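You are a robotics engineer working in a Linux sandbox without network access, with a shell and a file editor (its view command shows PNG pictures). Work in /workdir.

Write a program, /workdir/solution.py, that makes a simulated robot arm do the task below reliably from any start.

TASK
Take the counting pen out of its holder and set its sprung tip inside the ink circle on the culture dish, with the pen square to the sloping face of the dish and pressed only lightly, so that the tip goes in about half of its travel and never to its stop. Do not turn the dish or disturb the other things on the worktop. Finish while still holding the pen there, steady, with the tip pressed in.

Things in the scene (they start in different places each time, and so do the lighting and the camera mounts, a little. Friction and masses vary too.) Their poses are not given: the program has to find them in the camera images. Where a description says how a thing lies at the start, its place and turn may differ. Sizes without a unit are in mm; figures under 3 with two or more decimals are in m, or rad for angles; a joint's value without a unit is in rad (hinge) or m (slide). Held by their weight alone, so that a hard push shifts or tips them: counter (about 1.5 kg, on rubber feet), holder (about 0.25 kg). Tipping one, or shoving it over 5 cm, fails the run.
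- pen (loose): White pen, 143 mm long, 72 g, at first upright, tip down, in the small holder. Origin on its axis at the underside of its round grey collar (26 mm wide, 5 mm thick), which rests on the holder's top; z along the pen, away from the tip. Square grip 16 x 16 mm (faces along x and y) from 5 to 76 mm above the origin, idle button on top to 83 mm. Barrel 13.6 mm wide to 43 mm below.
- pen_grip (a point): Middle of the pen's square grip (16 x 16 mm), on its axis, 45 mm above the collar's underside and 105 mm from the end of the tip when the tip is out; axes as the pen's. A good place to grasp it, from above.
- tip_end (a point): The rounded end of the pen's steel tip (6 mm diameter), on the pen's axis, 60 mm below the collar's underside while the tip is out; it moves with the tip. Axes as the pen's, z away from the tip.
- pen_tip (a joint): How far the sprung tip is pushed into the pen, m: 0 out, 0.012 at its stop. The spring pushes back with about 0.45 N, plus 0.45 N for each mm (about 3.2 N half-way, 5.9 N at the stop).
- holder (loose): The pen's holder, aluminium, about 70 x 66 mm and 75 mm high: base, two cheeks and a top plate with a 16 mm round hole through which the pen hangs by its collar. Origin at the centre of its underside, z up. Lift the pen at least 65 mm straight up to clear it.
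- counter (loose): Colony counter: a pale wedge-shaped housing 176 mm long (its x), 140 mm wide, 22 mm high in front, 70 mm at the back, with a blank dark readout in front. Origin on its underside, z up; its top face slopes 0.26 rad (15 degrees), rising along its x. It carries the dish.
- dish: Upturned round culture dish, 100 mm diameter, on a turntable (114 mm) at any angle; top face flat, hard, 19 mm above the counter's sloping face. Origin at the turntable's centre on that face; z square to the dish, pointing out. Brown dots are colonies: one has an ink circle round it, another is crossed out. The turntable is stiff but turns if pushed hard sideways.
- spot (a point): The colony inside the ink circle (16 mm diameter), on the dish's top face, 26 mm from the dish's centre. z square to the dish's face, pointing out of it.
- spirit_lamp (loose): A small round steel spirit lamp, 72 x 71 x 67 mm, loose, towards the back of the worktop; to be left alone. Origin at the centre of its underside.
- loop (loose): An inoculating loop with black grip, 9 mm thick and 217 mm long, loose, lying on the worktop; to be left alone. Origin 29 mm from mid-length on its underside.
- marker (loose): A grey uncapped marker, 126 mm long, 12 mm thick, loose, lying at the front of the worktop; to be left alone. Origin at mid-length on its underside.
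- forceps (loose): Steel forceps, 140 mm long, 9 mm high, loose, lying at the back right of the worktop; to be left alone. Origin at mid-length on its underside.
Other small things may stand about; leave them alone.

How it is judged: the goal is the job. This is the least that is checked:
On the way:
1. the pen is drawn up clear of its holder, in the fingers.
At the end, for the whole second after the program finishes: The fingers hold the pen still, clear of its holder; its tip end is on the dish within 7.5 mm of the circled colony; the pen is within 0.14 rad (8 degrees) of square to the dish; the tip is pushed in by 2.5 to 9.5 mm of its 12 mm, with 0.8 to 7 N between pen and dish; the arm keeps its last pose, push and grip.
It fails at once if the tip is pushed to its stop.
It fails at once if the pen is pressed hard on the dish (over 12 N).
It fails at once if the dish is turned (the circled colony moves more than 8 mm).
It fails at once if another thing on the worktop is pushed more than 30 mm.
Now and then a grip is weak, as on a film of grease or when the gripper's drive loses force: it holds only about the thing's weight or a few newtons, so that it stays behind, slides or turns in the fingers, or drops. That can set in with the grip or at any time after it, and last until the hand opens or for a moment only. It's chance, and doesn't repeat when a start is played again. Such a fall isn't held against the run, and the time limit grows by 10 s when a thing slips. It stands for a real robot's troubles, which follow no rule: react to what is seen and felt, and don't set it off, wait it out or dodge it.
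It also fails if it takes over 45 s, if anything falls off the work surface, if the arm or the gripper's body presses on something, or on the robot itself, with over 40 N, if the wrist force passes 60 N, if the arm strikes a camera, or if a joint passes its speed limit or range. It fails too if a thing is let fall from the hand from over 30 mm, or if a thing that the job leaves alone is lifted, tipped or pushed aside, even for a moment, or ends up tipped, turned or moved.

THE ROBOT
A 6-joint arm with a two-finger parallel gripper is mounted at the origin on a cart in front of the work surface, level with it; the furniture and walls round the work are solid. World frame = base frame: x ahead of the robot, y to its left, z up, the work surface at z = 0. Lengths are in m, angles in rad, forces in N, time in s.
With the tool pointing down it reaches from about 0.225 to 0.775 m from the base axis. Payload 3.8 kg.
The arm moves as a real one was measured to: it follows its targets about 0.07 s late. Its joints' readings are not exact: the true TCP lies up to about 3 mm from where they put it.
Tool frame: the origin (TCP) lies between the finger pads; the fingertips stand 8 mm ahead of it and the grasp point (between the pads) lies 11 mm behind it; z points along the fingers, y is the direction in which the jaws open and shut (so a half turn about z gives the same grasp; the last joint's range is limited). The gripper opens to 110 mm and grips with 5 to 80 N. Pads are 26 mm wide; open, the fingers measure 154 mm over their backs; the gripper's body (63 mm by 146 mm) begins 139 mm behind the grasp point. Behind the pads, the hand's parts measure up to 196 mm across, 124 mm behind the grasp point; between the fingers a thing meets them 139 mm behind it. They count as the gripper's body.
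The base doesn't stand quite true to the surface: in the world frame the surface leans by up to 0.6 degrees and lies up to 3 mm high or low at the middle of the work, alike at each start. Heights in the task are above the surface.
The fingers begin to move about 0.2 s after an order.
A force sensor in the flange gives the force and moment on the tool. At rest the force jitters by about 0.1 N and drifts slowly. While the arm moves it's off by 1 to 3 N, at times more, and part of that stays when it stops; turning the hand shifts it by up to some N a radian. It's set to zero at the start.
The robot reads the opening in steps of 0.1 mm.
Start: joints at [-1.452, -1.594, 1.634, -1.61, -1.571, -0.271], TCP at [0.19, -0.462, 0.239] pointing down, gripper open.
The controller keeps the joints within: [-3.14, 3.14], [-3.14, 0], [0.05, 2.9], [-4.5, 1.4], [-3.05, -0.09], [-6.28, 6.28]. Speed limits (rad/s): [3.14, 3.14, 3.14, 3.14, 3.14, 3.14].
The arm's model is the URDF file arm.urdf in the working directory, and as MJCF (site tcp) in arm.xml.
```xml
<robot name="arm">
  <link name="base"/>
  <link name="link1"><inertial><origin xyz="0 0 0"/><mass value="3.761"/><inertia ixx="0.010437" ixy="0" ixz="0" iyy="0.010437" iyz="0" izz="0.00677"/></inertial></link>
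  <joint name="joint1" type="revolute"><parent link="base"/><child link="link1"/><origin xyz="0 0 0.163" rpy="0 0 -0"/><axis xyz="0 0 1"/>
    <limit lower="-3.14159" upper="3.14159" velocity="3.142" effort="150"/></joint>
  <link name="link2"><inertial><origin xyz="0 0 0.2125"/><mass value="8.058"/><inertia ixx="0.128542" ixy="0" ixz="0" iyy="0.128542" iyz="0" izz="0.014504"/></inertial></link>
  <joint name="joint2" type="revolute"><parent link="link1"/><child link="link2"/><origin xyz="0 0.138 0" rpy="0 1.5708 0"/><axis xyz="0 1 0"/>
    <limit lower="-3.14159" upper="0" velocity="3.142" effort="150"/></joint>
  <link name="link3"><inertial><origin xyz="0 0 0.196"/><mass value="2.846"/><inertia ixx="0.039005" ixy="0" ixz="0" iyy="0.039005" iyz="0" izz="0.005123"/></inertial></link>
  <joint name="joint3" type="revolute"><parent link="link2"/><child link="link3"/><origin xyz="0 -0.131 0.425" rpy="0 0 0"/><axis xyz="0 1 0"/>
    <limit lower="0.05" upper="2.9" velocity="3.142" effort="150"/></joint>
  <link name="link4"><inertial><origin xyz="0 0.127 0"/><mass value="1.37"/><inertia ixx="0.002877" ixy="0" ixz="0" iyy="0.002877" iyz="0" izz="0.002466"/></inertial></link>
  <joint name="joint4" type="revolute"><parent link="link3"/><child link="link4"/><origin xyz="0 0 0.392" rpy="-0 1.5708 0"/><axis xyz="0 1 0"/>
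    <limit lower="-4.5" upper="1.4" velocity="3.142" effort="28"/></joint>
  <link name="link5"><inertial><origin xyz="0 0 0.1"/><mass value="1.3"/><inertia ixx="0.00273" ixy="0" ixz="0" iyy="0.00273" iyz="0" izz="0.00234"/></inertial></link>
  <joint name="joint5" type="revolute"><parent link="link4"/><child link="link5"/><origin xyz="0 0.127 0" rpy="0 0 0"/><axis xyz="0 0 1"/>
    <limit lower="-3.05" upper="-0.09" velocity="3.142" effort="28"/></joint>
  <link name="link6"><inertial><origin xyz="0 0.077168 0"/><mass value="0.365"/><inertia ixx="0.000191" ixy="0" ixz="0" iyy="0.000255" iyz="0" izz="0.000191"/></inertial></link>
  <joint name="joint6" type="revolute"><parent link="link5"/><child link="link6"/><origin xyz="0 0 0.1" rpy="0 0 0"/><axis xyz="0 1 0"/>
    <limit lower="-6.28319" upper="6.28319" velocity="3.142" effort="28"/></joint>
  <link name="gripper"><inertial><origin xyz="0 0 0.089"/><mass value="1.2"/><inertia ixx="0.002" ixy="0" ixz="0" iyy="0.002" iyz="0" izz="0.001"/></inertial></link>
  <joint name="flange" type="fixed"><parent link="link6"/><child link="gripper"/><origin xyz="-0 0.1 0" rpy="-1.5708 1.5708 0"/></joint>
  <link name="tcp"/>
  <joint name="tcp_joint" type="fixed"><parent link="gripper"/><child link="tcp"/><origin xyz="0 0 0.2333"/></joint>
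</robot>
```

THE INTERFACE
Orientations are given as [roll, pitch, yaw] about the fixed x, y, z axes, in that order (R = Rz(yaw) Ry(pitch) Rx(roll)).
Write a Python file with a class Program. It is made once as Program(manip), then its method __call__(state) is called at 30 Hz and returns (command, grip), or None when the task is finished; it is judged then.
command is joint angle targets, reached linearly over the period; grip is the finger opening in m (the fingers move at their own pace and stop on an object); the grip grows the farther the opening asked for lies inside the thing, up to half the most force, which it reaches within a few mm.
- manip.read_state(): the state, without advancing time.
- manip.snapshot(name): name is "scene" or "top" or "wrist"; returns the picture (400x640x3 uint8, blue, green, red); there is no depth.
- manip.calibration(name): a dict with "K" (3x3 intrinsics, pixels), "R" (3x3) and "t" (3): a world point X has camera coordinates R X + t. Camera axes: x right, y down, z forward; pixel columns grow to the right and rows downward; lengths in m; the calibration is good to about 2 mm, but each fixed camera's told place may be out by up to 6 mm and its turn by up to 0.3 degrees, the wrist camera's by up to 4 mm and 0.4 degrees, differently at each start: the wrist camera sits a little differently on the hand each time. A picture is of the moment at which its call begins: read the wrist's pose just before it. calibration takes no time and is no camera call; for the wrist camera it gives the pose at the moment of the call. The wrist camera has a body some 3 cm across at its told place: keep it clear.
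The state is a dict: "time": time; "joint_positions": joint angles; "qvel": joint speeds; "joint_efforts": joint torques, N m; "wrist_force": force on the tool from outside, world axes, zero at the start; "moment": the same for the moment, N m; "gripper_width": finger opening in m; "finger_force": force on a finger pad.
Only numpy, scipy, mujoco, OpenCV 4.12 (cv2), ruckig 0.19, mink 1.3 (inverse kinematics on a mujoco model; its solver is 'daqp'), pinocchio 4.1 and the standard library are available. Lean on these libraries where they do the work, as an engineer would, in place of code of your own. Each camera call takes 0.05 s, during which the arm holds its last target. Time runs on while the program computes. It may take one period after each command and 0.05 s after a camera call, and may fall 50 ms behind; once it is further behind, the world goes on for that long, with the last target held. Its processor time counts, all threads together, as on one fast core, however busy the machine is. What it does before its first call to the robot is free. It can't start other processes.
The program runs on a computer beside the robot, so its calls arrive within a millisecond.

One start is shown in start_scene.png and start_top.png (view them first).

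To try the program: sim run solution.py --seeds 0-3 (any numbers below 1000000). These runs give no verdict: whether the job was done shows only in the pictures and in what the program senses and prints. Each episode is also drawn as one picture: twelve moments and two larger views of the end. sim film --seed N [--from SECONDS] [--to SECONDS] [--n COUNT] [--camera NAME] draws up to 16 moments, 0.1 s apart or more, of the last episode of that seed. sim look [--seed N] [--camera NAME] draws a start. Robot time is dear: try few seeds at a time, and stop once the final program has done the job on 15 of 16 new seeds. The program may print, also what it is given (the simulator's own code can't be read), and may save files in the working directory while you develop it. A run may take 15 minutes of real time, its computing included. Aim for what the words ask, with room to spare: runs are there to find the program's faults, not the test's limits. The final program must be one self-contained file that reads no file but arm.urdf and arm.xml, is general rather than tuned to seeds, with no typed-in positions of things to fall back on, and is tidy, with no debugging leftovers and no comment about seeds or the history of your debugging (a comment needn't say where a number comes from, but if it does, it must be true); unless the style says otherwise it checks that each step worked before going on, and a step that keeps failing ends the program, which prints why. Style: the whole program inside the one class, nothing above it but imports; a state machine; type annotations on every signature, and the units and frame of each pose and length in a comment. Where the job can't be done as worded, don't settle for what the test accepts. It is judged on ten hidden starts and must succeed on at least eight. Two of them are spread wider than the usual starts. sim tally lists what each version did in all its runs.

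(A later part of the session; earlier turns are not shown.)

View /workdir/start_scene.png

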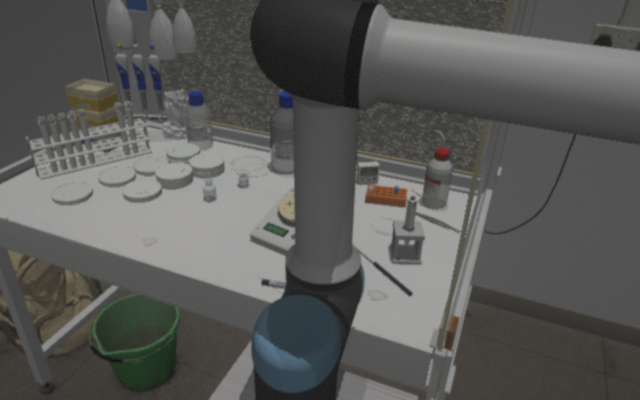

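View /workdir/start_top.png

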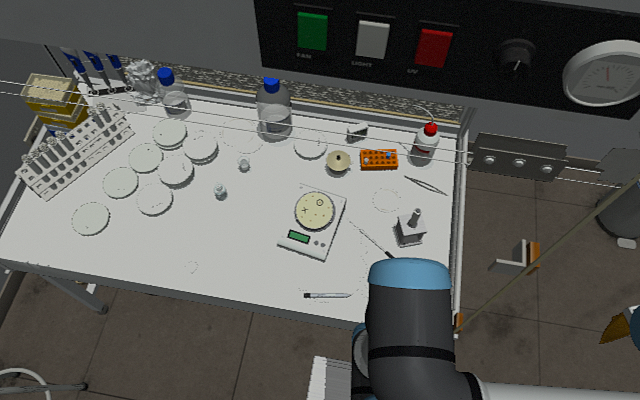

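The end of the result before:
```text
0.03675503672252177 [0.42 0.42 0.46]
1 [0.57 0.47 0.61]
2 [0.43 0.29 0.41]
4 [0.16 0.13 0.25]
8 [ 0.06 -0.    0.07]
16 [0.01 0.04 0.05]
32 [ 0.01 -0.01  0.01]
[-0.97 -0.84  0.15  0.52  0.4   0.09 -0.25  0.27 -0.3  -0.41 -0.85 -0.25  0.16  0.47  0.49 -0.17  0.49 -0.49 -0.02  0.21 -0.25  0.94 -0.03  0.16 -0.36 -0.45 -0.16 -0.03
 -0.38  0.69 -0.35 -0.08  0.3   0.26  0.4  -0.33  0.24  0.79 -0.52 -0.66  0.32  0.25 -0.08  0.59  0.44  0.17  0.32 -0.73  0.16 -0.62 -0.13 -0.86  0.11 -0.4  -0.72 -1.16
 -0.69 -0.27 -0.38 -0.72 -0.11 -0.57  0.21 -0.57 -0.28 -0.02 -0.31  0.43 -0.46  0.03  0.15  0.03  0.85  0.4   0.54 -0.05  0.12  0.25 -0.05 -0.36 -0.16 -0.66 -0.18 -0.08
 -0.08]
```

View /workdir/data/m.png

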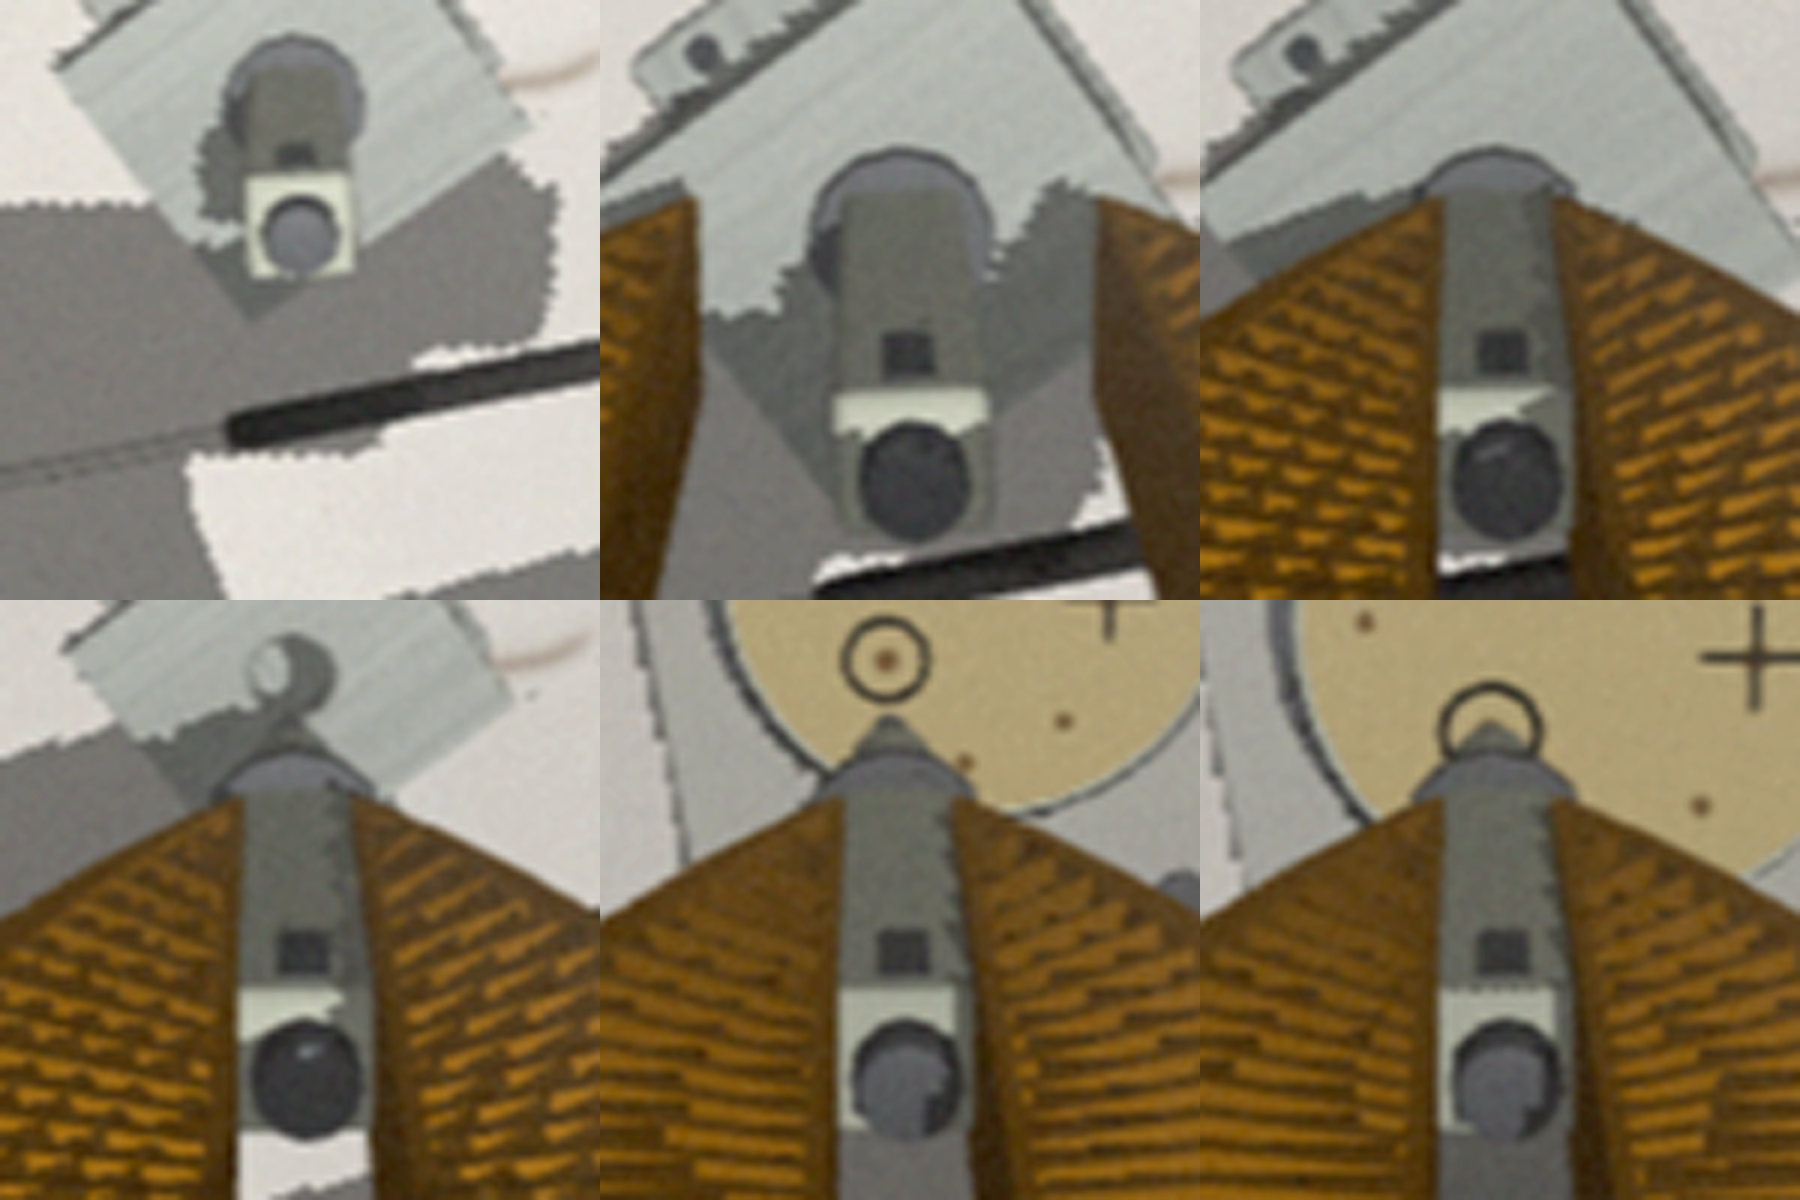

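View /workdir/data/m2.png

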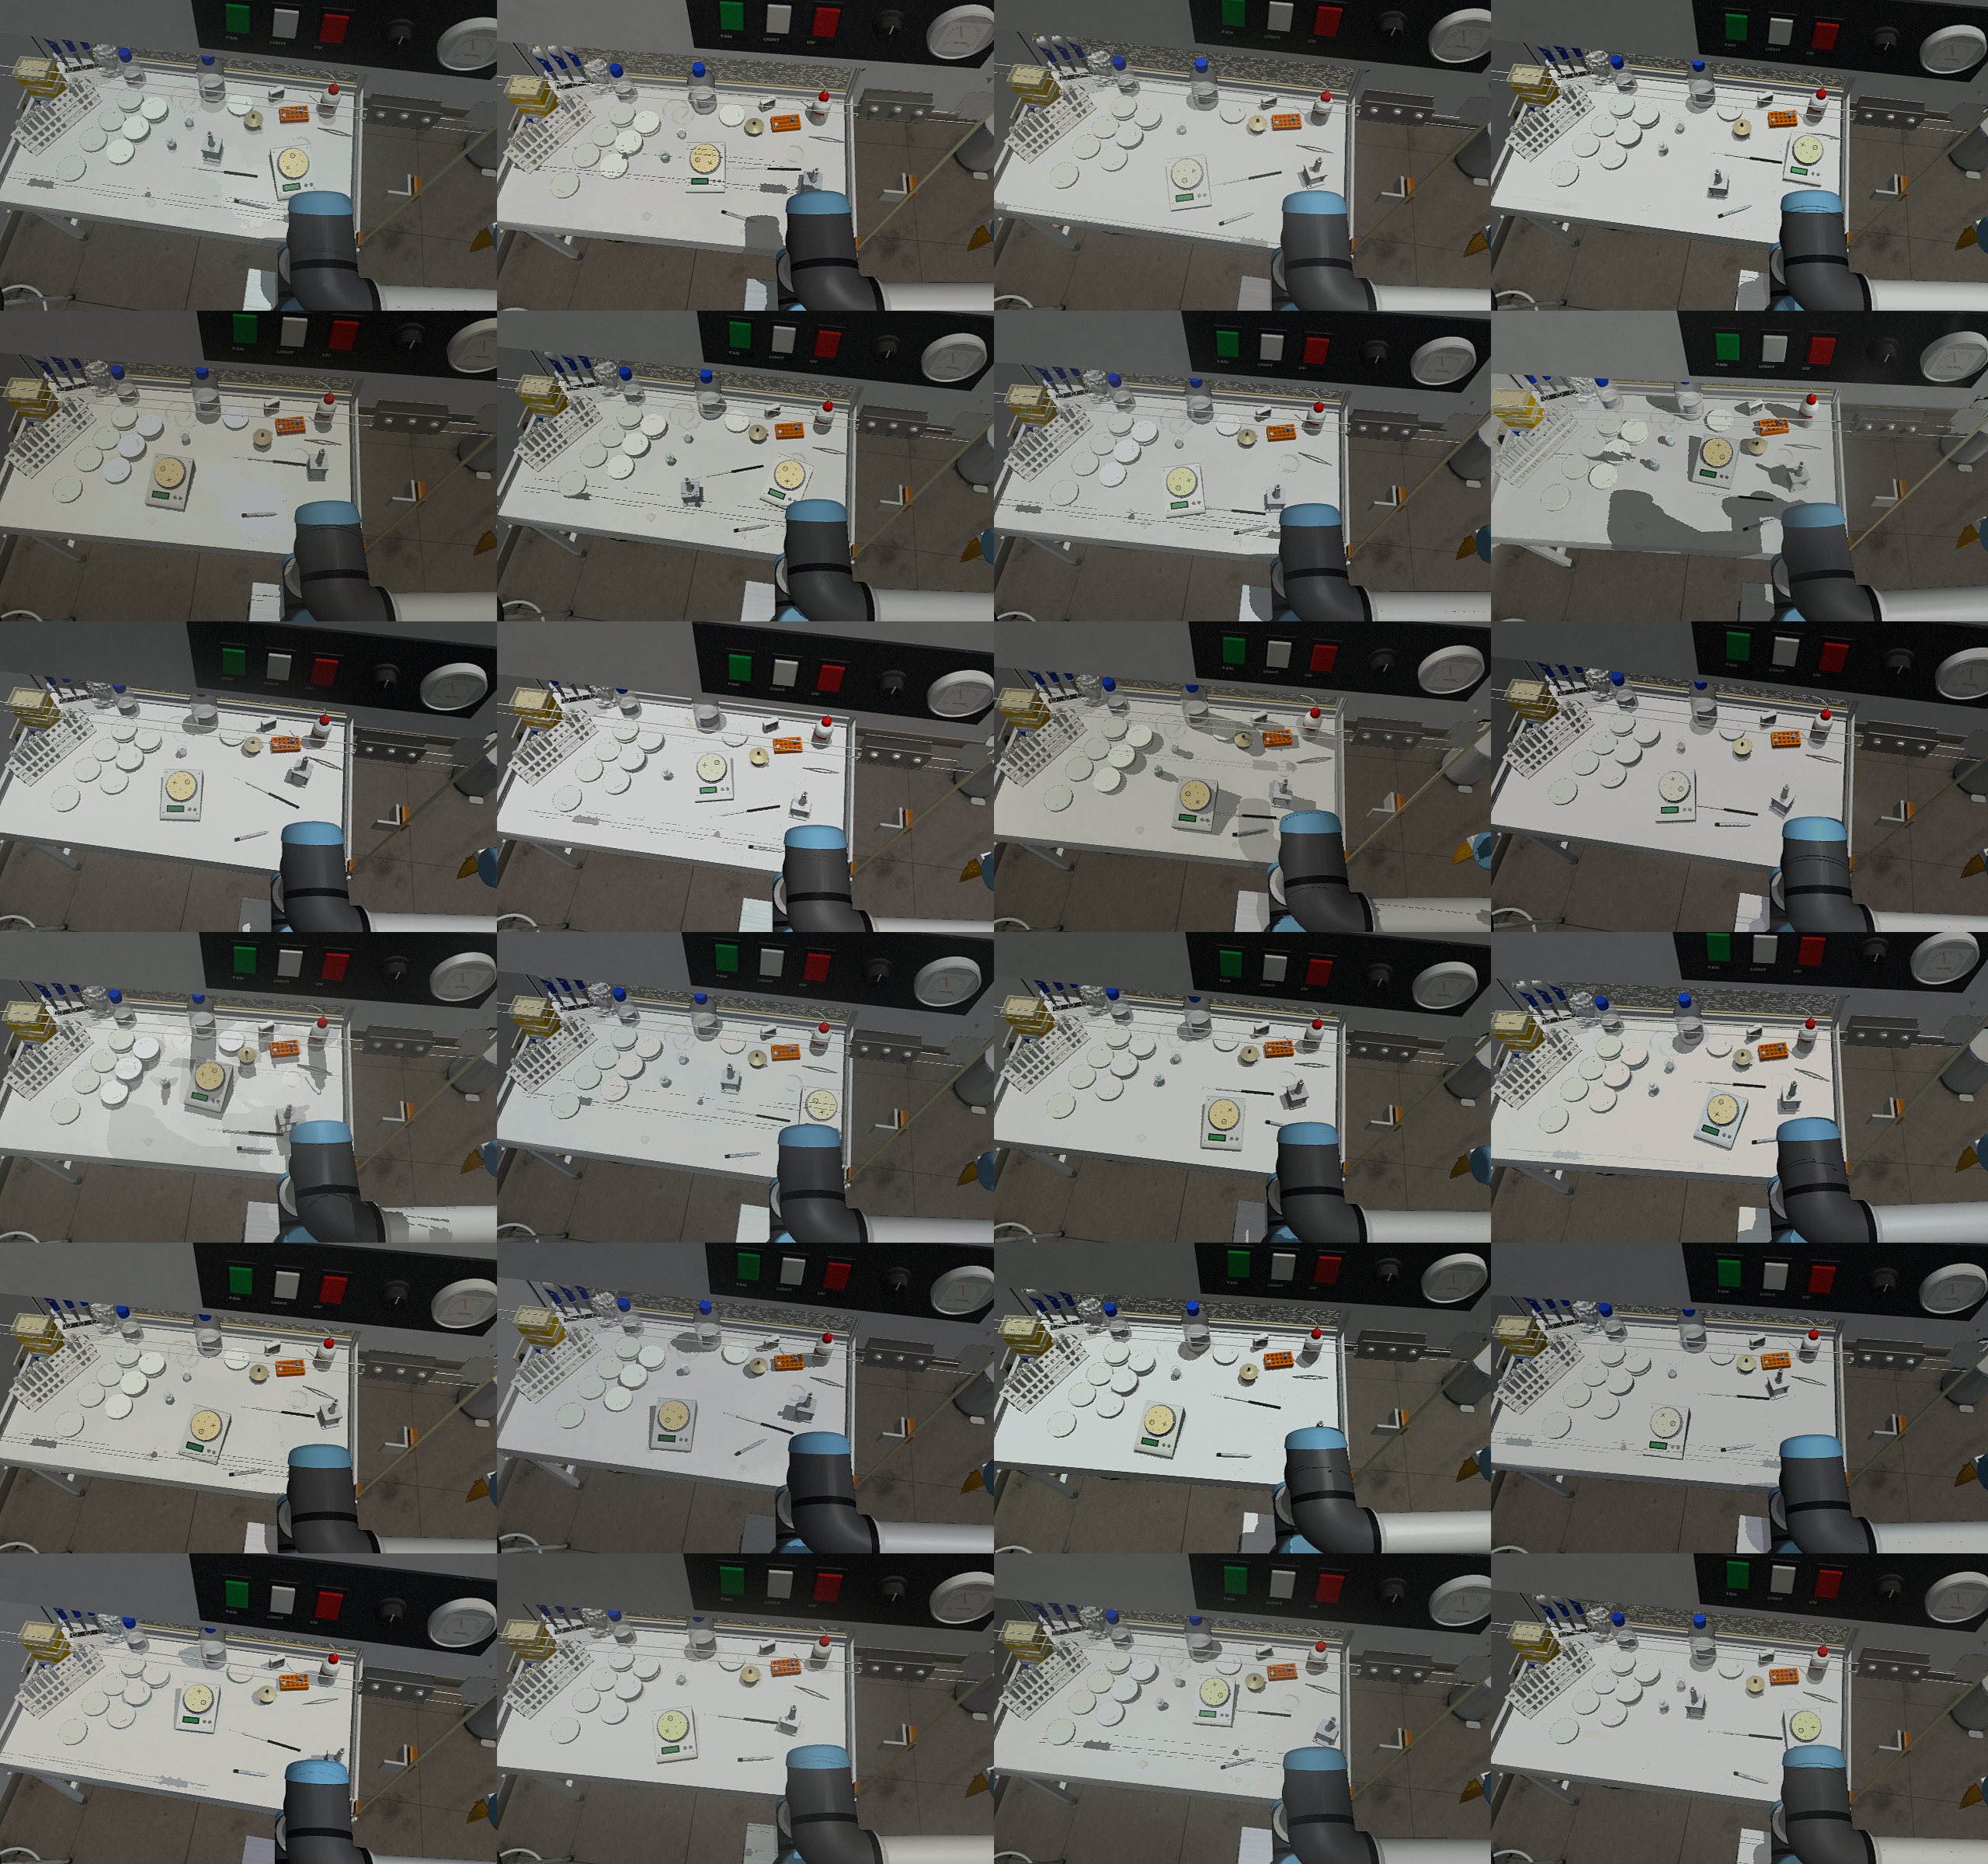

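```bash
cd /workdir; cat > solution.py <<'E'
"""Takes the counting pen from its holder and holds its tip on the circled colony."""
from collections.abc import Callable, Generator
from typing import Any

import cv2
import mink
import mujoco
import numpy as np
import ruckig
from scipy.optimize import least_squares
from scipy.spatial.transform import Rotation


class Program:
    """State machine: each state is a generator that yields once per control period and
    returns the next state, or None when the program is over.

    Units are m, rad, N and s throughout. Poses are 4x4 matrices, in the world frame unless
    a comment names another. The pen frame has its origin under the collar and z away from the tip.
    """

    Steps = Generator[None, None, Any]
    View = tuple[np.ndarray, np.ndarray]  # picture, and its 3x4 projection from world to pixels

    PERIOD = 1 / 30  # s
    ARM_LAG = 0.07  # s
    MAX_TRIES = 4  # entries into any one state

    # Hand; lengths in m, tool frame.
    FINGERTIP_Z = 0.008
    PAD_HALF_WIDTH = 0.013
    GRASP_Z = -0.011
    WIDE_OPEN = 0.110
    PEN_OPEN = 0.045

    # Pen; lengths in m, pen frame.
    TIP_Z = -0.060
    COLLAR_TOP_Z = 0.005
    GRIP_Z = 0.045
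    SQUARE_TOP_Z = 0.076
    BUTTON_TOP_Z = 0.083
    COLLAR_RADIUS = 0.013
    SQUARE_HALF = 0.008
    BUTTON_RADIUS = 0.005
    SPRING_RATE = 450.0  # N/m
    PRESS_FORCE = 3.15  # N, with the tip half-way in
    HOLDER_HEIGHT = 0.075  # m above the worktop

    # Counter; lengths in m, in a level frame on the worktop under the readout, x uphill.
    SLOPE = 0.26  # rad
    READOUT_HEIGHT = 0.032
    READOUT_SIZE = np.array([0.018, 0.054])
    DISH_CENTRE = np.array([0.078, -0.018, 0.070])
    SPOT_RADIUS = 0.026  # from the dish's centre
    RING_RADIUS = 0.0075  # middle of the ink line

    # Motion; TCP places in m and yaws of the tool's x axis in rad, world frame.
    SEARCH_AREA = ((0.28, 0.72), (-0.16, 0.58))  # x and y ranges of the worktop within reach
    TUCKED = np.array([0.10, -0.137, 0.28])  # close enough to the base to swing past the hood's post
    TUCKED_YAW = 2.2
    INSIDE_JOINT1 = -0.3
    SURVEY_PLACES = (np.array([0.34, 0.27, 0.33]), np.array([0.34, 0.10, 0.33]))
    SURVEY_PITCH = -0.40  # rad about world y, so that the camera looks ahead
    LOOK_YAW = 1.25 * np.pi
    LOOK_HEIGHT = 0.195
    CARRY_HEIGHT = 0.210
    AIM_GAP = 0.040  # m from tip to dish along the dish's normal
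    PRESS_GAP = 0.018
    PRESS_SPEED = 0.007  # m/s

    def __init__(self, manip: Any) -> None:
        self.manip = manip
        self.arm = mink.Configuration(mujoco.MjModel.from_xml_path("arm.xml"))
        self.tcp_task = mink.FrameTask("tcp", "site", position_cost=1.0, orientation_cost=0.3)
        self.limits = [mink.ConfigurationLimit(self.arm.model)]
        self.state: dict[str, Any] = {}
        self.joints = np.zeros(6)  # commanded, rad
        self.opening = self.WIDE_OPEN  # commanded, m
        self.intrinsics = np.eye(3)  # wrist camera, pixels
        self.camera = np.eye(4)  # wrist camera in the tool frame
        self.candidates: list[np.ndarray] = []  # likely places of the pen's origin, best first; m, world
        self.seat = np.eye(4)  # pen in its holder
        self.held = np.eye(4)  # pen in the tool frame
        self.dish = np.eye(4)  # centre of the dish's face, x uphill, z out of the face
        self.spot = np.zeros(3)  # circled colony; m, world
        self.force_zero = 0.0  # N along the dish's normal with the tip free
        self.machine = self.run_machine()

    def __call__(self, state: dict[str, Any]) -> tuple[np.ndarray, float] | None:
        self.state = state
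        try:
            next(self.machine)
        except StopIteration:
            return None
        return self.joints, self.opening

    def run_machine(self) -> Steps:
        self.joints = np.array(self.state["joint_positions"])
        entries: dict[str, int] = {}
        current = self.calibrate
        try:
            while current is not None:
                name = current.__name__
                entries[name] = entries.get(name, 0) + 1
                if entries[name] > self.MAX_TRIES:
                    raise RuntimeError(f"step '{name}' keeps failing")
                current = yield from current()
        except RuntimeError as error:
            self.report(f"giving up: {error}")

    def report(self, message: str) -> None:
        print(f"{self.state['time']:5.1f} s  {message}")

    # ------------------------------------------------------------------ states

    def calibrate(self) -> Steps:
        """Corrects the wrist camera's told mount by the fingertips it sees."""
        tool = self.tool_pose(self.manip.read_state()["joint_positions"])
        told = self.manip.calibration("wrist")
        self.intrinsics = np.array(told["K"])
        self.camera = np.linalg.inv(self.pose(told["R"], told["t"]) @ tool)
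        camera = self.fit_camera(self.manip.snapshot("wrist"))
        yield
        if camera is None:
            self.report("fingertips not seen where they should be")
            return self.calibrate
        self.camera = camera
        return self.enter

    def enter(self) -> Steps:
        """Folds the arm and swings it round the hood's corner post."""
        tucked = self.solve_joints(self.hand_down(self.TUCKED, self.TUCKED_YAW))
        yield from self.move_joints(tucked)
        yield from self.move_joints(np.r_[self.INSIDE_JOINT1, tucked[1:]])
        return self.survey

    def survey(self) -> Steps:
        """Finds the dish, the circled colony and likely places of the pen from two viewpoints."""
        self.opening = self.WIDE_OPEN
        pitch = Rotation.from_euler("y", self.SURVEY_PITCH).as_matrix()
        views = []
        for place in self.SURVEY_PLACES:
            goal = self.pose(pitch @ self.hand_down(place, np.pi)[:3, :3], place)
            yield from self.move_joints(self.solve_joints(goal))
            views.append((yield from self.look()))
        found = self.find_dish(views)
        self.candidates = self.find_pen_candidates(views)
        if found is None:
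            self.report("dish with a circled colony not found")
            return self.survey
        self.dish, self.spot = found
        return self.locate_pen

    def locate_pen(self) -> Steps:
        """Measures the pen's place and turn with the camera straight above it."""
        for place in self.candidates:
            for _ in range(3):
                goal = self.hand_down(np.r_[place[:2], self.LOOK_HEIGHT], self.LOOK_YAW)
                goal[:2, 3] -= (goal[:3, :3] @ self.camera[:3, 3])[:2]
                yield from self.move_line(goal)
                seat = self.fit_standing_pen((yield from self.look()), place)
                if seat is None:
                    break
                if np.linalg.norm(seat[:3, 3] - place) < 0.008:
                    self.seat = seat
                    return self.grasp
                place = seat[:3, 3]
        self.report("pen not found in its holder")
        return self.survey

    def grasp(self) -> Steps:
        """Closes the fingers on the pen's square grip, from above."""
        self.opening = self.PEN_OPEN
        self.held = self.pose(np.diag([1.0, -1.0, -1.0]), [0, 0, self.GRASP_Z + self.GRIP_Z])
        goal = self.seat @ np.linalg.inv(self.held)
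        yield from self.move_line(self.at_height(goal, self.LOOK_HEIGHT))
        yield from self.move_line(goal, speed=0.15)
        self.opening = 0.0
        yield from self.wait(0.6)
        held = self.fit_held_pen((yield from self.look()))
        if self.gripping() and held is not None and abs(self.state["gripper_width"] - 2 * self.SQUARE_HALF) < 0.003:
            self.held = held
            return self.lift
        self.report("grip is not sound")
        return self.release

    def release(self) -> Steps:
        """Lets go of the pen in its holder and rises clear of it."""
        self.opening = self.PEN_OPEN
        yield from self.wait(0.5)
        yield from self.move_line(self.at_height(self.tool_pose(self.joints), self.CARRY_HEIGHT))
        self.candidates = [self.seat[:3, 3]]
        return self.locate_pen

    def lift(self) -> Steps:
        """Draws the pen straight up, checking the grip while the holder still guides it and once it is clear."""
        start = self.tool_pose(self.joints)
        for height in (start[2, 3] + 0.025, self.CARRY_HEIGHT):
            yield from self.move_line(self.at_height(start, height), speed=0.15, acceleration=0.5)
            moved = yield from self.track_pen()
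            if moved is None:
                self.report("pen stayed behind")
                return self.release
            if moved > 0.003:
                self.report("pen slid in the fingers")
                return self.reseat
        return self.carry

    def reseat(self) -> Steps:
        """Lowers the pen back into its holder, for a new grip."""
        goal = self.seat @ np.linalg.inv(self.held)
        yield from self.move_line(goal, speed=0.06)
        return self.release

    def carry(self) -> Steps:
        """Brings the pen over the colony, square to the dish."""
        yield from self.move_line(self.over_spot(self.AIM_GAP), acceleration=0.6)
        return self.aim

    def aim(self) -> Steps:
        """Measures the pen and the colony in one picture and lines the tip up just above the dish."""
        view = yield from self.look()
        held = self.fit_held_pen(view)
        if held is None or not self.gripping():
            raise RuntimeError("the pen was dropped")
        self.held = held
        spot = self.find_ring(view, self.dish, self.spot, 0.015)
        if spot is None:
            self.report("ink circle not seen")
            yield from self.move_line(self.over_spot(self.AIM_GAP + 0.025))
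            return self.aim
        self.spot = spot
        yield from self.move_line(self.over_spot(self.PRESS_GAP), speed=0.08, acceleration=0.4)
        yield from self.wait(0.2)
        return self.press

    def press(self) -> Steps:
        """Creeps along the dish's normal until the spring pushes back with its half-way force."""
        normal = self.dish[:3, 2]
        goal = self.tool_pose(self.joints)
        step = self.PRESS_SPEED * self.PERIOD
        window = 12  # readings averaged
        free = int(0.7 * self.PRESS_GAP / step)  # readings sure to be taken before the touch
        # The spring's force grows by this much between the window's middle and the arm's coming to rest.
        lead = self.SPRING_RATE * self.PRESS_SPEED * (window / 2 * self.PERIOD + self.ARM_LAG)
        forces = []
        for _ in range(int((self.PRESS_GAP + 0.040) / step)):
            goal[:3, 3] -= step * normal
            self.joints = self.solve_joints(goal)
            yield
            forces.append(self.state["wrist_force"] @ normal)
            if len(forces) >= 2 * window:
                self.force_zero = float(np.mean(forces[:-window][:free]))
                if np.mean(forces[-window:]) - self.force_zero + lead >= self.PRESS_FORCE:
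                    return self.verify
        raise RuntimeError("the tip does not meet the dish")

    def verify(self) -> Steps:
        """Checks at rest that the pen is held on the colony and pressed in."""
        yield from self.wait(0.2)
        forces = []
        for _ in range(8):
            yield
            forces.append(self.state["wrist_force"] @ self.dish[:3, 2])
        moved = yield from self.track_pen()
        tip = (self.tool_pose(self.joints) @ self.held @ [0, 0, self.TIP_Z, 1])[:3]
        self.report(f"force {np.mean(forces) - self.force_zero:.2f} moved {moved} tip {(tip - self.spot) @ self.dish[:3, :3] * 1e3}")
        return None

    # ------------------------------------------------------------------ sensing

    def look(self) -> Steps:
        """Lets the arm settle and returns a View from the wrist camera."""
        yield from self.wait(0.2)
        tool = self.tool_pose(self.manip.read_state()["joint_positions"])
        return self.manip.snapshot("wrist"), self.intrinsics @ np.linalg.inv(tool @ self.camera)[:3]

    def gripping(self) -> bool:
        return self.state["gripper_width"] > 0.008 and self.state["finger_force"] > 10.0

    def track_pen(self) -> Steps:
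        """Updates the pen's pose in the hand; returns how far its tip moved (m), or None if it is gone."""
        held = self.fit_held_pen((yield from self.look()))
        if held is None or self.state["gripper_width"] < 0.008:
            return None
        moved = np.linalg.norm((held - self.held) @ [0, 0, self.TIP_Z, 1])
        self.held = held
        return float(moved)

    # ------------------------------------------------------------------ vision

    def fit_camera(self, picture: np.ndarray) -> np.ndarray | None:
        """Camera pose in the tool frame that best explains the four corners of the fingertips."""
        hsv = cv2.cvtColor(picture, cv2.COLOR_BGR2HSV)
        orange = cv2.inRange(hsv, (8, 110, 20), (30, 255, 255))
        pixels = np.argwhere(cv2.morphologyEx(orange, cv2.MORPH_OPEN, np.ones((2, 2), np.uint8), anchor=(0, 0)) >= 0)
        pixels = np.argwhere(orange)[:, ::-1]
        told = self.intrinsics @ np.linalg.inv(self.camera)[:3]
        corners, seen = [], []
        for side in (1, -1):
            # Each corner is the finger's outermost pixel in its own direction (column, row).
            for x, outward in ((-self.PAD_HALF_WIDTH, (0.6 * side, -0.8)), (self.PAD_HALF_WIDTH, (0.96 * side, 0.28))):
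                corner = np.array([x, side * self.state["gripper_width"] / 2, self.FINGERTIP_Z])
                near = pixels[np.linalg.norm(pixels - self.project(told, corner), axis=1) < 14]
                if len(near) < 10:
                    return None
                corners.append(corner)
                seen.append(near[np.argmax(near @ outward)] + 0.5 * np.array(outward))

        def mount(error: np.ndarray) -> np.ndarray:
            return self.camera @ self.pose(Rotation.from_rotvec(error[3:]).as_matrix(), error[:3])

        def residuals(error: np.ndarray) -> np.ndarray:
            miss = self.project(self.intrinsics @ np.linalg.inv(mount(error))[:3], np.array(corners)) - seen
            return np.r_[miss.ravel() / 0.7, error[:3] / 0.002, error[3:] / 0.003]

        fit = least_squares(residuals, np.zeros(6), x_scale=1e-3)
        return mount(fit.x) if np.abs(fit.fun[:8]).max() < 4 else None

    def find_dish(self, views: list[View]) -> tuple[np.ndarray, np.ndarray] | None:
        """Pose of the dish, from the counter's green readout, and the circled colony on it (m, world)."""
        (x0, x1), (y0, y1) = self.SEARCH_AREA
        grid = self.grid(np.arange(x0 - 0.05, x1, 0.001), np.arange(y0, y1, 0.001), [self.READOUT_HEIGHT])[:, :, 0]
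        readouts = []
        for picture, projection in views:
            blue, green, red = np.moveaxis(self.sample(picture, self.project(projection, grid)).astype(float), -1, 0)
            mask = (green > 1.25 * red + 5) & (green > 1.1 * blue + 3)
            count, labels, stats, _ = cv2.connectedComponentsWithStats(mask.astype(np.uint8))
            for label in np.flatnonzero(stats[1:count, cv2.CC_STAT_AREA] > 300) + 1:
                points = grid[labels == label][:, :2]
                variances, axes = np.linalg.eigh(np.cov(points.T))
                misfit = np.linalg.norm(np.sqrt(12 * variances) - self.READOUT_SIZE)
                if misfit < 0.015:
                    readouts.append((misfit, points.mean(axis=0), axes[:, 0]))
        for _, centre, across in sorted(readouts, key=lambda readout: readout[0]):
            for uphill in sorted((across, -across), key=lambda axis: -axis[0]):
                heading = Rotation.from_euler("z", np.arctan2(uphill[1], uphill[0]))
                dish = self.pose((heading * Rotation.from_euler("y", -self.SLOPE)).as_matrix(),
                                 np.r_[centre, 0] + heading.apply(self.DISH_CENTRE))
                for view in views:
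                    spot = self.find_ring(view, dish, dish[:3, 3], self.SPOT_RADIUS + 0.012)
                    if spot is not None and abs(np.linalg.norm(spot - dish[:3, 3]) - self.SPOT_RADIUS) < 0.012:
                        return dish, spot
        return None

    def find_ring(self, view: View, dish: np.ndarray, near: np.ndarray, reach: float) -> np.ndarray | None:
        """Centre of the ink circle (m, world) on the dish's face, within reach (m) of near."""
        picture, projection = view
        brightness = self.features(picture)[..., 0]
        steps = np.arange(-reach, reach, reach / 50)
        centres = near + self.grid(steps, steps, [0]).reshape(-1, 3) @ dish[:3, :3].T
        spokes = self.circle(1.0, 0.0, np.linspace(0, 2 * np.pi, 20, endpoint=False)) @ dish[:3, :3].T
        inside, ink, outside = (
            self.sample(brightness, self.project(projection, centres[:, None] + (self.RING_RADIUS + offset) * spokes))
            for offset in (-0.003, 0.0, 0.003))
        # Only a ring is darker than both its sides along most spokes; a cross or a shadow's edge is not.
        darkness = np.sort(np.minimum(inside, outside) - ink, axis=1)
        scores = darkness[:, 5:14].mean(axis=1)
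        return centres[np.argmax(scores)] if scores.max() > 0.10 else None

    def find_pen_candidates(self, views: list[View]) -> list[np.ndarray]:
        """Places of the pen's origin (m, world) where all views show something like a standing pen."""
        (x0, x1), (y0, y1) = self.SEARCH_AREA
        grid = self.grid(np.arange(x0, x1, 0.002), np.arange(y0, y1, 0.002), [self.HOLDER_HEIGHT])[:, :, 0]
        places = grid.reshape(-1, 3)
        edges = np.concatenate([self.button_edges(0.0018, 12), self.collar_edges(0.002, 1.6, 5)], axis=1)
        total = np.zeros(grid.shape[:2], np.float32)
        for picture, projection in views:
            away = places - np.linalg.solve(projection[:, :3], -projection[:, 3])
            turns = Rotation.from_euler("z", np.arctan2(away[:, 1], away[:, 0])[:, None]).as_matrix()
            scores = self.edge_scores(self.features(picture), projection, turns, places, edges)
            total += cv2.dilate(scores.reshape(total.shape), np.ones((3, 3), np.uint8))
        total = cv2.GaussianBlur(total, (3, 3), 0)
        candidates = []
        for _ in range(4):
            row, column = np.unravel_index(np.argmax(total), total.shape)
            candidates.append(grid[row, column])
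            cv2.circle(total, (int(column), int(row)), 10, -1.0, cv2.FILLED)
        return candidates

    def fit_standing_pen(self, view: View, near: np.ndarray) -> np.ndarray | None:
        """Pose of the upright pen seen from above near a place (m, world), turned about like the hand."""
        picture, projection = view
        features = self.features(picture)
        edges = np.concatenate([self.button_edges(0.0012, 16), self.square_edges(4)], axis=1)

        def score(guesses: np.ndarray) -> np.ndarray:  # rows of x, y, yaw
            turns = Rotation.from_euler("z", guesses[:, 2:]).as_matrix()
            places = np.c_[guesses[:, :2], np.full(len(guesses), self.HOLDER_HEIGHT)]
            return self.edge_scores(features, projection, turns, places, edges)

        best, value = self.search(score, np.r_[near[:2], self.LOOK_YAW], [0.014, 0.014, np.pi / 4], [14, 14, 5])
        if value < 0.35:
            return None
        return self.pose(Rotation.from_euler("z", best[2]).as_matrix(), np.r_[best[:2], self.HOLDER_HEIGHT])

    def fit_held_pen(self, view: View) -> np.ndarray | None:
        """Pose of the pen in the tool frame; between the jaws it can only shift along x and z and turn about y."""
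        features = self.features(view[0])
        projection = self.intrinsics @ np.linalg.inv(self.camera)[:3]
        edges = np.concatenate([self.button_edges(0.0010, 16), self.square_edges(1), self.foot_edges(),
                                self.collar_edges(0.0012, 0.6, 7)], axis=1)

        def poses(guesses: np.ndarray) -> tuple[np.ndarray, np.ndarray]:  # rows of shift, slide, tilt
            turns = Rotation.from_euler("y", guesses[:, 2:]).as_matrix() @ np.diag([1.0, -1.0, -1.0])
            pivots = np.outer(guesses[:, 0], [1, 0, 0]) + [0, 0, self.GRASP_Z]
            return turns, pivots - turns[:, :, 2] * (self.GRIP_Z + guesses[:, 1:2])

        def score(guesses: np.ndarray) -> np.ndarray:
            # A sideways shift looks much like a slide, and gravity makes the slide far likelier.
            return self.edge_scores(features, projection, *poses(guesses), edges) - 0.05 * (guesses[:, 0] / 0.002) ** 2

        best, value = self.search(score, np.array([0.0, 0.010, 0.0]), [0.003, 0.035, 0.4], [2, 20, 20])
        if value < 0.3:
            return None
        turns, places = poses(best[None])
        return self.pose(turns[0], places[0])

    # The pen's edges are 2 x n x 3 arrays (m, pen frame; the camera is on the -x side): points on the
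    # paler, greener side of each edge and points on its darker, bluer side, margin (m) away from it.

    def button_edges(self, margin: float, count: int) -> np.ndarray:
        angles = np.linspace(0, 2 * np.pi, count, endpoint=False) + np.pi / count
        heights = np.where(np.cos(angles) < 0, self.SQUARE_TOP_Z, self.BUTTON_TOP_Z)
        return np.array([self.circle(self.BUTTON_RADIUS + way * margin, heights, angles) for way in (1, -1)])

    def collar_edges(self, margin: float, half_arc: float, count: int) -> np.ndarray:
        angles = np.pi + np.linspace(-half_arc, half_arc, count)
        return np.array([self.circle(self.COLLAR_RADIUS + way * margin, 0.0, angles) for way in (1, -1)])

    def square_edges(self, sides: int) -> np.ndarray:
        face = np.array([[[-self.SQUARE_HALF + way * 0.001, y, self.SQUARE_TOP_Z]
                          for y in np.linspace(-0.006, 0.006, 6)] for way in (1, -1)])
        return np.concatenate([face @ Rotation.from_euler("z", side * np.pi / 2).as_matrix()
                               for side in range(sides)], axis=1)

    def foot_edges(self) -> np.ndarray:
        return np.array([[[-self.SQUARE_HALF + way * 0.0012, y, self.COLLAR_TOP_Z]
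                          for y in np.linspace(-0.005, 0.005, 5)] for way in (1, -1)])

    def edge_scores(self, features: np.ndarray, projection: np.ndarray, turns: np.ndarray, places: np.ndarray,
                    edges: np.ndarray) -> np.ndarray:
        """Mean contrast (-1 to 1) across the edges for each pen pose, given in the projection's frame."""
        matrices = np.concatenate([projection[:, :3] @ turns, (places @ projection[:, :3].T + projection[:, 3])[..., None]], axis=2)
        points = np.c_[edges.reshape(-1, 3), np.ones(edges[..., 0].size)]
        image = (matrices.reshape(-1, 4).astype(np.float32) @ points.T.astype(np.float32)).reshape(len(places), 3, -1)
        values = self.sample(features, np.stack([image[:, 0] / image[:, 2], image[:, 1] / image[:, 2]], axis=-1))
        contrast = values[:, :edges.shape[1]] - values[:, edges.shape[1]:]
        return (np.tanh(contrast[..., 0] / 0.4) + np.tanh(contrast[..., 1] / 0.12)).mean(axis=1) / 2

    def search(self, score: Callable[[np.ndarray], np.ndarray], centre: np.ndarray, spans: list[float],
               counts: list[int]) -> tuple[np.ndarray, float]:
        """Maximises score over centre +- spans on a grid of counts steps each way, then on finer grids."""
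        steps = np.divide(spans, counts)
        for _ in range(4):
            guesses = centre + self.grid(*(np.arange(-count, count + 1) for count in counts)).reshape(-1, 3) * steps
            scores = score(guesses)
            centre, steps, counts = guesses[np.argmax(scores)], steps / 2, [4, 4, 4]
        return centre, float(scores.max())

    @staticmethod
    def features(picture: np.ndarray) -> np.ndarray:
        """Log brightness and log green-to-blue ratio: their contrasts hardly depend on the light."""
        logs = np.log(picture.astype(np.float32) + 8)
        return np.dstack([logs.mean(axis=2), cv2.GaussianBlur(logs[..., 1] - logs[..., 0], (0, 0), 0.7)])

    @staticmethod
    def sample(image: np.ndarray, pixels: np.ndarray) -> np.ndarray:
        """Interpolates an image at a 2-D array of (column, row) pairs."""
        pixels = pixels.astype(np.float32, copy=False)
        return np.concatenate([cv2.remap(image, pixels[i:i + 30000], None, cv2.INTER_LINEAR, borderMode=cv2.BORDER_REPLICATE)
                               for i in range(0, len(pixels), 30000)])

    @staticmethod
    def project(projection: np.ndarray, points: np.ndarray) -> np.ndarray:
        image = points @ projection[:, :3].T + projection[:, 3]
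        return image[..., :2] / image[..., 2:]

    @staticmethod
    def grid(*axes: Any) -> np.ndarray:
        return np.stack(np.meshgrid(*axes, indexing="ij"), axis=-1)

    @staticmethod
    def circle(radius: float, height: float | np.ndarray, angles: np.ndarray) -> np.ndarray:
        return np.c_[radius * np.cos(angles), radius * np.sin(angles), np.broadcast_to(height, angles.shape)]

    # ------------------------------------------------------------------ motion

    @staticmethod
    def pose(rotation: np.ndarray, place: Any) -> np.ndarray:
        matrix = np.eye(4)
        matrix[:3, :3], matrix[:3, 3] = rotation, place
        return matrix

    def hand_down(self, place: np.ndarray, yaw: float) -> np.ndarray:
        return self.pose(Rotation.from_euler("xyz", [np.pi, 0, yaw]).as_matrix(), place)

    def at_height(self, pose: np.ndarray, height: float) -> np.ndarray:
        return self.pose(pose[:3, :3], np.r_[pose[:2, 3], height])

    def over_spot(self, gap: float) -> np.ndarray:
        """Tool pose with the pen square to the dish and its tip gap (m) above the colony.

        The jaws close along the slope, so that the pen's weight does not try to turn it in them.
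        """
        turn = self.dish[:3, :3] @ Rotation.from_euler("z", -np.pi / 2).as_matrix()
        return self.pose(turn, self.spot + (gap - self.TIP_Z) * self.dish[:3, 2]) @ np.linalg.inv(self.held)

    def tool_pose(self, joints: np.ndarray) -> np.ndarray:
        self.arm.update(np.array(joints))
        return self.arm.get_transform_frame_to_world("tcp", "site").as_matrix()

    def solve_joints(self, goal: np.ndarray) -> np.ndarray:
        """Joint angles for a tool pose, reached continuously from the commanded ones."""
        self.arm.update(self.joints)
        self.tcp_task.set_target(mink.SE3.from_matrix(goal))
        for _ in range(60):
            change = mink.solve_ik(self.arm, [self.tcp_task], 1.0, "daqp", damping=1e-6, limits=self.limits)
            self.arm.integrate_inplace(change, 0.3 / max(0.3, np.abs(change).max()))
            if np.linalg.norm(self.tcp_task.compute_error(self.arm)) < 2e-5:
                return self.arm.q.copy()
        raise RuntimeError(f"{goal[:3, 3].round(3)} is out of reach")

    def profile(self, length: float, speed: float, acceleration: float) -> list[float]:
        """Fractions of a jerk-limited rest-to-rest move, one for each control period."""
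        if length < 1e-5:
            return [1.0]
        request, path = ruckig.InputParameter(1), ruckig.Trajectory(1)
        request.current_position, request.target_position = [0.0], [length]
        request.max_velocity, request.max_acceleration, request.max_jerk = [speed], [acceleration], [8 * acceleration]
        ruckig.Ruckig(1).calculate(request, path)
        times = np.linspace(0, path.duration, int(path.duration / self.PERIOD) + 2)[1:]
        return [path.at_time(time)[0][0] / length for time in times]

    def move_joints(self, goal: np.ndarray) -> Steps:
        start = self.joints
        for fraction in self.profile(np.abs(goal - start).max(), speed=1.8, acceleration=3.5):
            self.joints = start + fraction * (goal - start)
            yield

    def move_line(self, goal: np.ndarray, speed: float = 0.35, acceleration: float = 0.9) -> Steps:
        """Moves the TCP in a straight line; speed in m/s, acceleration in m/s^2, a radian counting as 0.2 m."""
        start = self.tool_pose(self.joints)
        shift = goal[:3, 3] - start[:3, 3]
        turn = Rotation.from_matrix(goal[:3, :3] @ start[:3, :3].T).as_rotvec()
        for fraction in self.profile(max(np.linalg.norm(shift), 0.2 * np.linalg.norm(turn)), speed, acceleration):
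            rotation = Rotation.from_rotvec(fraction * turn).as_matrix() @ start[:3, :3]
            self.joints = self.solve_joints(self.pose(rotation, start[:3, 3] + fraction * shift))
            yield

    def wait(self, seconds: float) -> Steps:
        for _ in range(round(seconds / self.PERIOD)):
            yield
E
cat > dev/wrap.txt <<'E'

import pickle as _pk, time as _tm
np.set_printoptions(precision=4,suppress=True,linewidth=160)
_P=Program
class _M:
    def __init__(s,m,p): s.m=m; s.p=p
    def __getattr__(s,n): return getattr(s.m,n)
    def snapshot(s,n):
        st=s.m.read_state(); c=s.m.calibration(n); im=s.m.snapshot(n)
        s.p.shots.append(dict(n=n,c=c,im=im,q=st['joint_positions'],w=st['gripper_width'],t=st['time'],tag='%s %.1f'%(s.p.cur,st['time']),camera=s.p.camera.copy())); return im
class Program(_P):
    def __init__(s,m):
        s.shots=[]; s.log=[]; s.cur=''; super().__init__(_M(m,s))
    def search(s,*a,**k):
        r=super().search(*a,**k); print('   %s %.1f fit'%(s.cur,s.state['time']),r[0],'%.2f'%r[1]); return r
    def __call__(s,st):
        try: s.cur=s.machine.gi_yieldfrom.__name__
        except Exception: pass
        r=super().__call__(st)
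        s.log.append(dict(st,cmd=s.joints,cur=s.cur))
        if r is None:
            for n in ('wrist','scene','top'): s.manip.snapshot(n)
            f='/workdir/data/last.pkl'; _pk.dump((s.shots,s.log,dict(dish=s.dish,spot=s.spot,seat=s.seat,held=s.held,camera=s.camera,zero=s.force_zero)),open(f,'wb'))
        return r
E
cat > dev/go.sh <<'E'
cd /workdir; cat solution.py dev/wrap.txt $EXTRA > dev/dev.py
for s in "$@"; do rm -f data/last.pkl; sim run dev/dev.py --seeds $s | grep -v '^1 run'; mv data/last.pkl data/d$TAG$s.pkl; done
E
cat > dev/t1.py <<'E'
import sys,pickle,time,numpy as np,cv2
sys.path.insert(0,'.')
from solution import Program
np.set_printoptions(precision=4,suppress=True,linewidth=160)
class P(Program):
    def search(s,*a,**k):
        r=super().search(*a,**k); print('fit',r[0],'%.2f'%r[1]); return r
for f in ('r_160554','r_161221'):
    sh,lg=pickle.load(open(f'data/{f}.pkl','rb'))
    p=P(None); p.state=lg[0]
    for s in sh:
        if s['n']=='wrist': print(np.linalg.inv(p.pose(s['c']['R'],s['c']['t'])@p.tool_pose(s['q']))[:3,3]*1e3,end='')
    s=sh[1]; p.intrinsics=s['c']['K']; p.camera=np.linalg.inv(p.pose(s['c']['R'],s['c']['t'])@p.tool_pose(s['q']))
    c=p.fit_camera(s['im']); print('\ncam',(c-p.camera)[:3,3]*1e3); p.camera=c
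    V=lambda i:(sh[i]['im'],p.intrinsics@np.linalg.inv(p.tool_pose(sh[i]['q'])@p.camera)[:3])
    if f=='r_160554':
        p.fit_standing_pen(V(2),np.array([.615,.085,.075]))
        for i in (3,4,5,7,8,10): t=time.time();p.fit_held_pen(V(i));print(time.time()-t)
    else:
        t=time.time();print(p.find_dish([V(2),V(3)]),time.time()-t); t=time.time();print(p.find_pen_candidates([V(2),V(3)]),time.time()-t)
E
OMP_NUM_THREADS=1 python dev/t1.py
```

```text
[ -74.838     7.6272 -213.5868][ -74.8405    7.6279 -213.5875][ -74.8415    7.6227 -213.5825][ -74.8395    7.6228 -213.5889][ -74.8387    7.6299 -213.5902][ -74.8389    7.6243 -213.5878][ -74.8385    7.6279 -213.5847][ -74.8398    7.6284 -213.586 ]
cam [-1.7557 -3.4523  2.1395]
fit [0.6179 0.0833 4.3786] 0.46
fit [-0.0002  0.0002  0.0025] 0.58
0.015047788619995117
fit [-0.0002  0.0008  0.0025] 0.57
0.012477874755859375
fit [ 0.      0.0017 -0.005 ] 0.55
0.012319326400756836
fit [-0.0002  0.0008 -0.0025] 0.62
0.012162208557128906
fit [-0.0006 -0.0003  0.    ] 0.60
0.011943817138671875
fit [-0.0006 -0.0001 -0.01  ] 0.57
0.011991262435913086
[ -74.8381    7.6277 -213.5844][ -74.8392    7.6292 -213.5833][ -74.8385    7.6256 -213.5817][ -74.8395    7.6301 -213.5838]
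cam [-1.9877 -3.5254  0.3714]
(array([[ 0.9614,  0.1012, -0.2558,  0.4642],
       [-0.0978,  0.9949,  0.026 ,  0.4242],
       [ 0.2571,  0.    ,  0.9664,  0.07  ],
       [ 0.    ,  0.    ,  0.    ,  1.    ]]), array([0.4379, 0.4345, 0.0628])) 0.049707889556884766
[array([0.684, 0.162, 0.075]), array([0.434, 0.374, 0.075]), array([ 0.526, -0.104,  0.075]), array([0.522, 0.376, 0.075])] 0.13979554176330566
```

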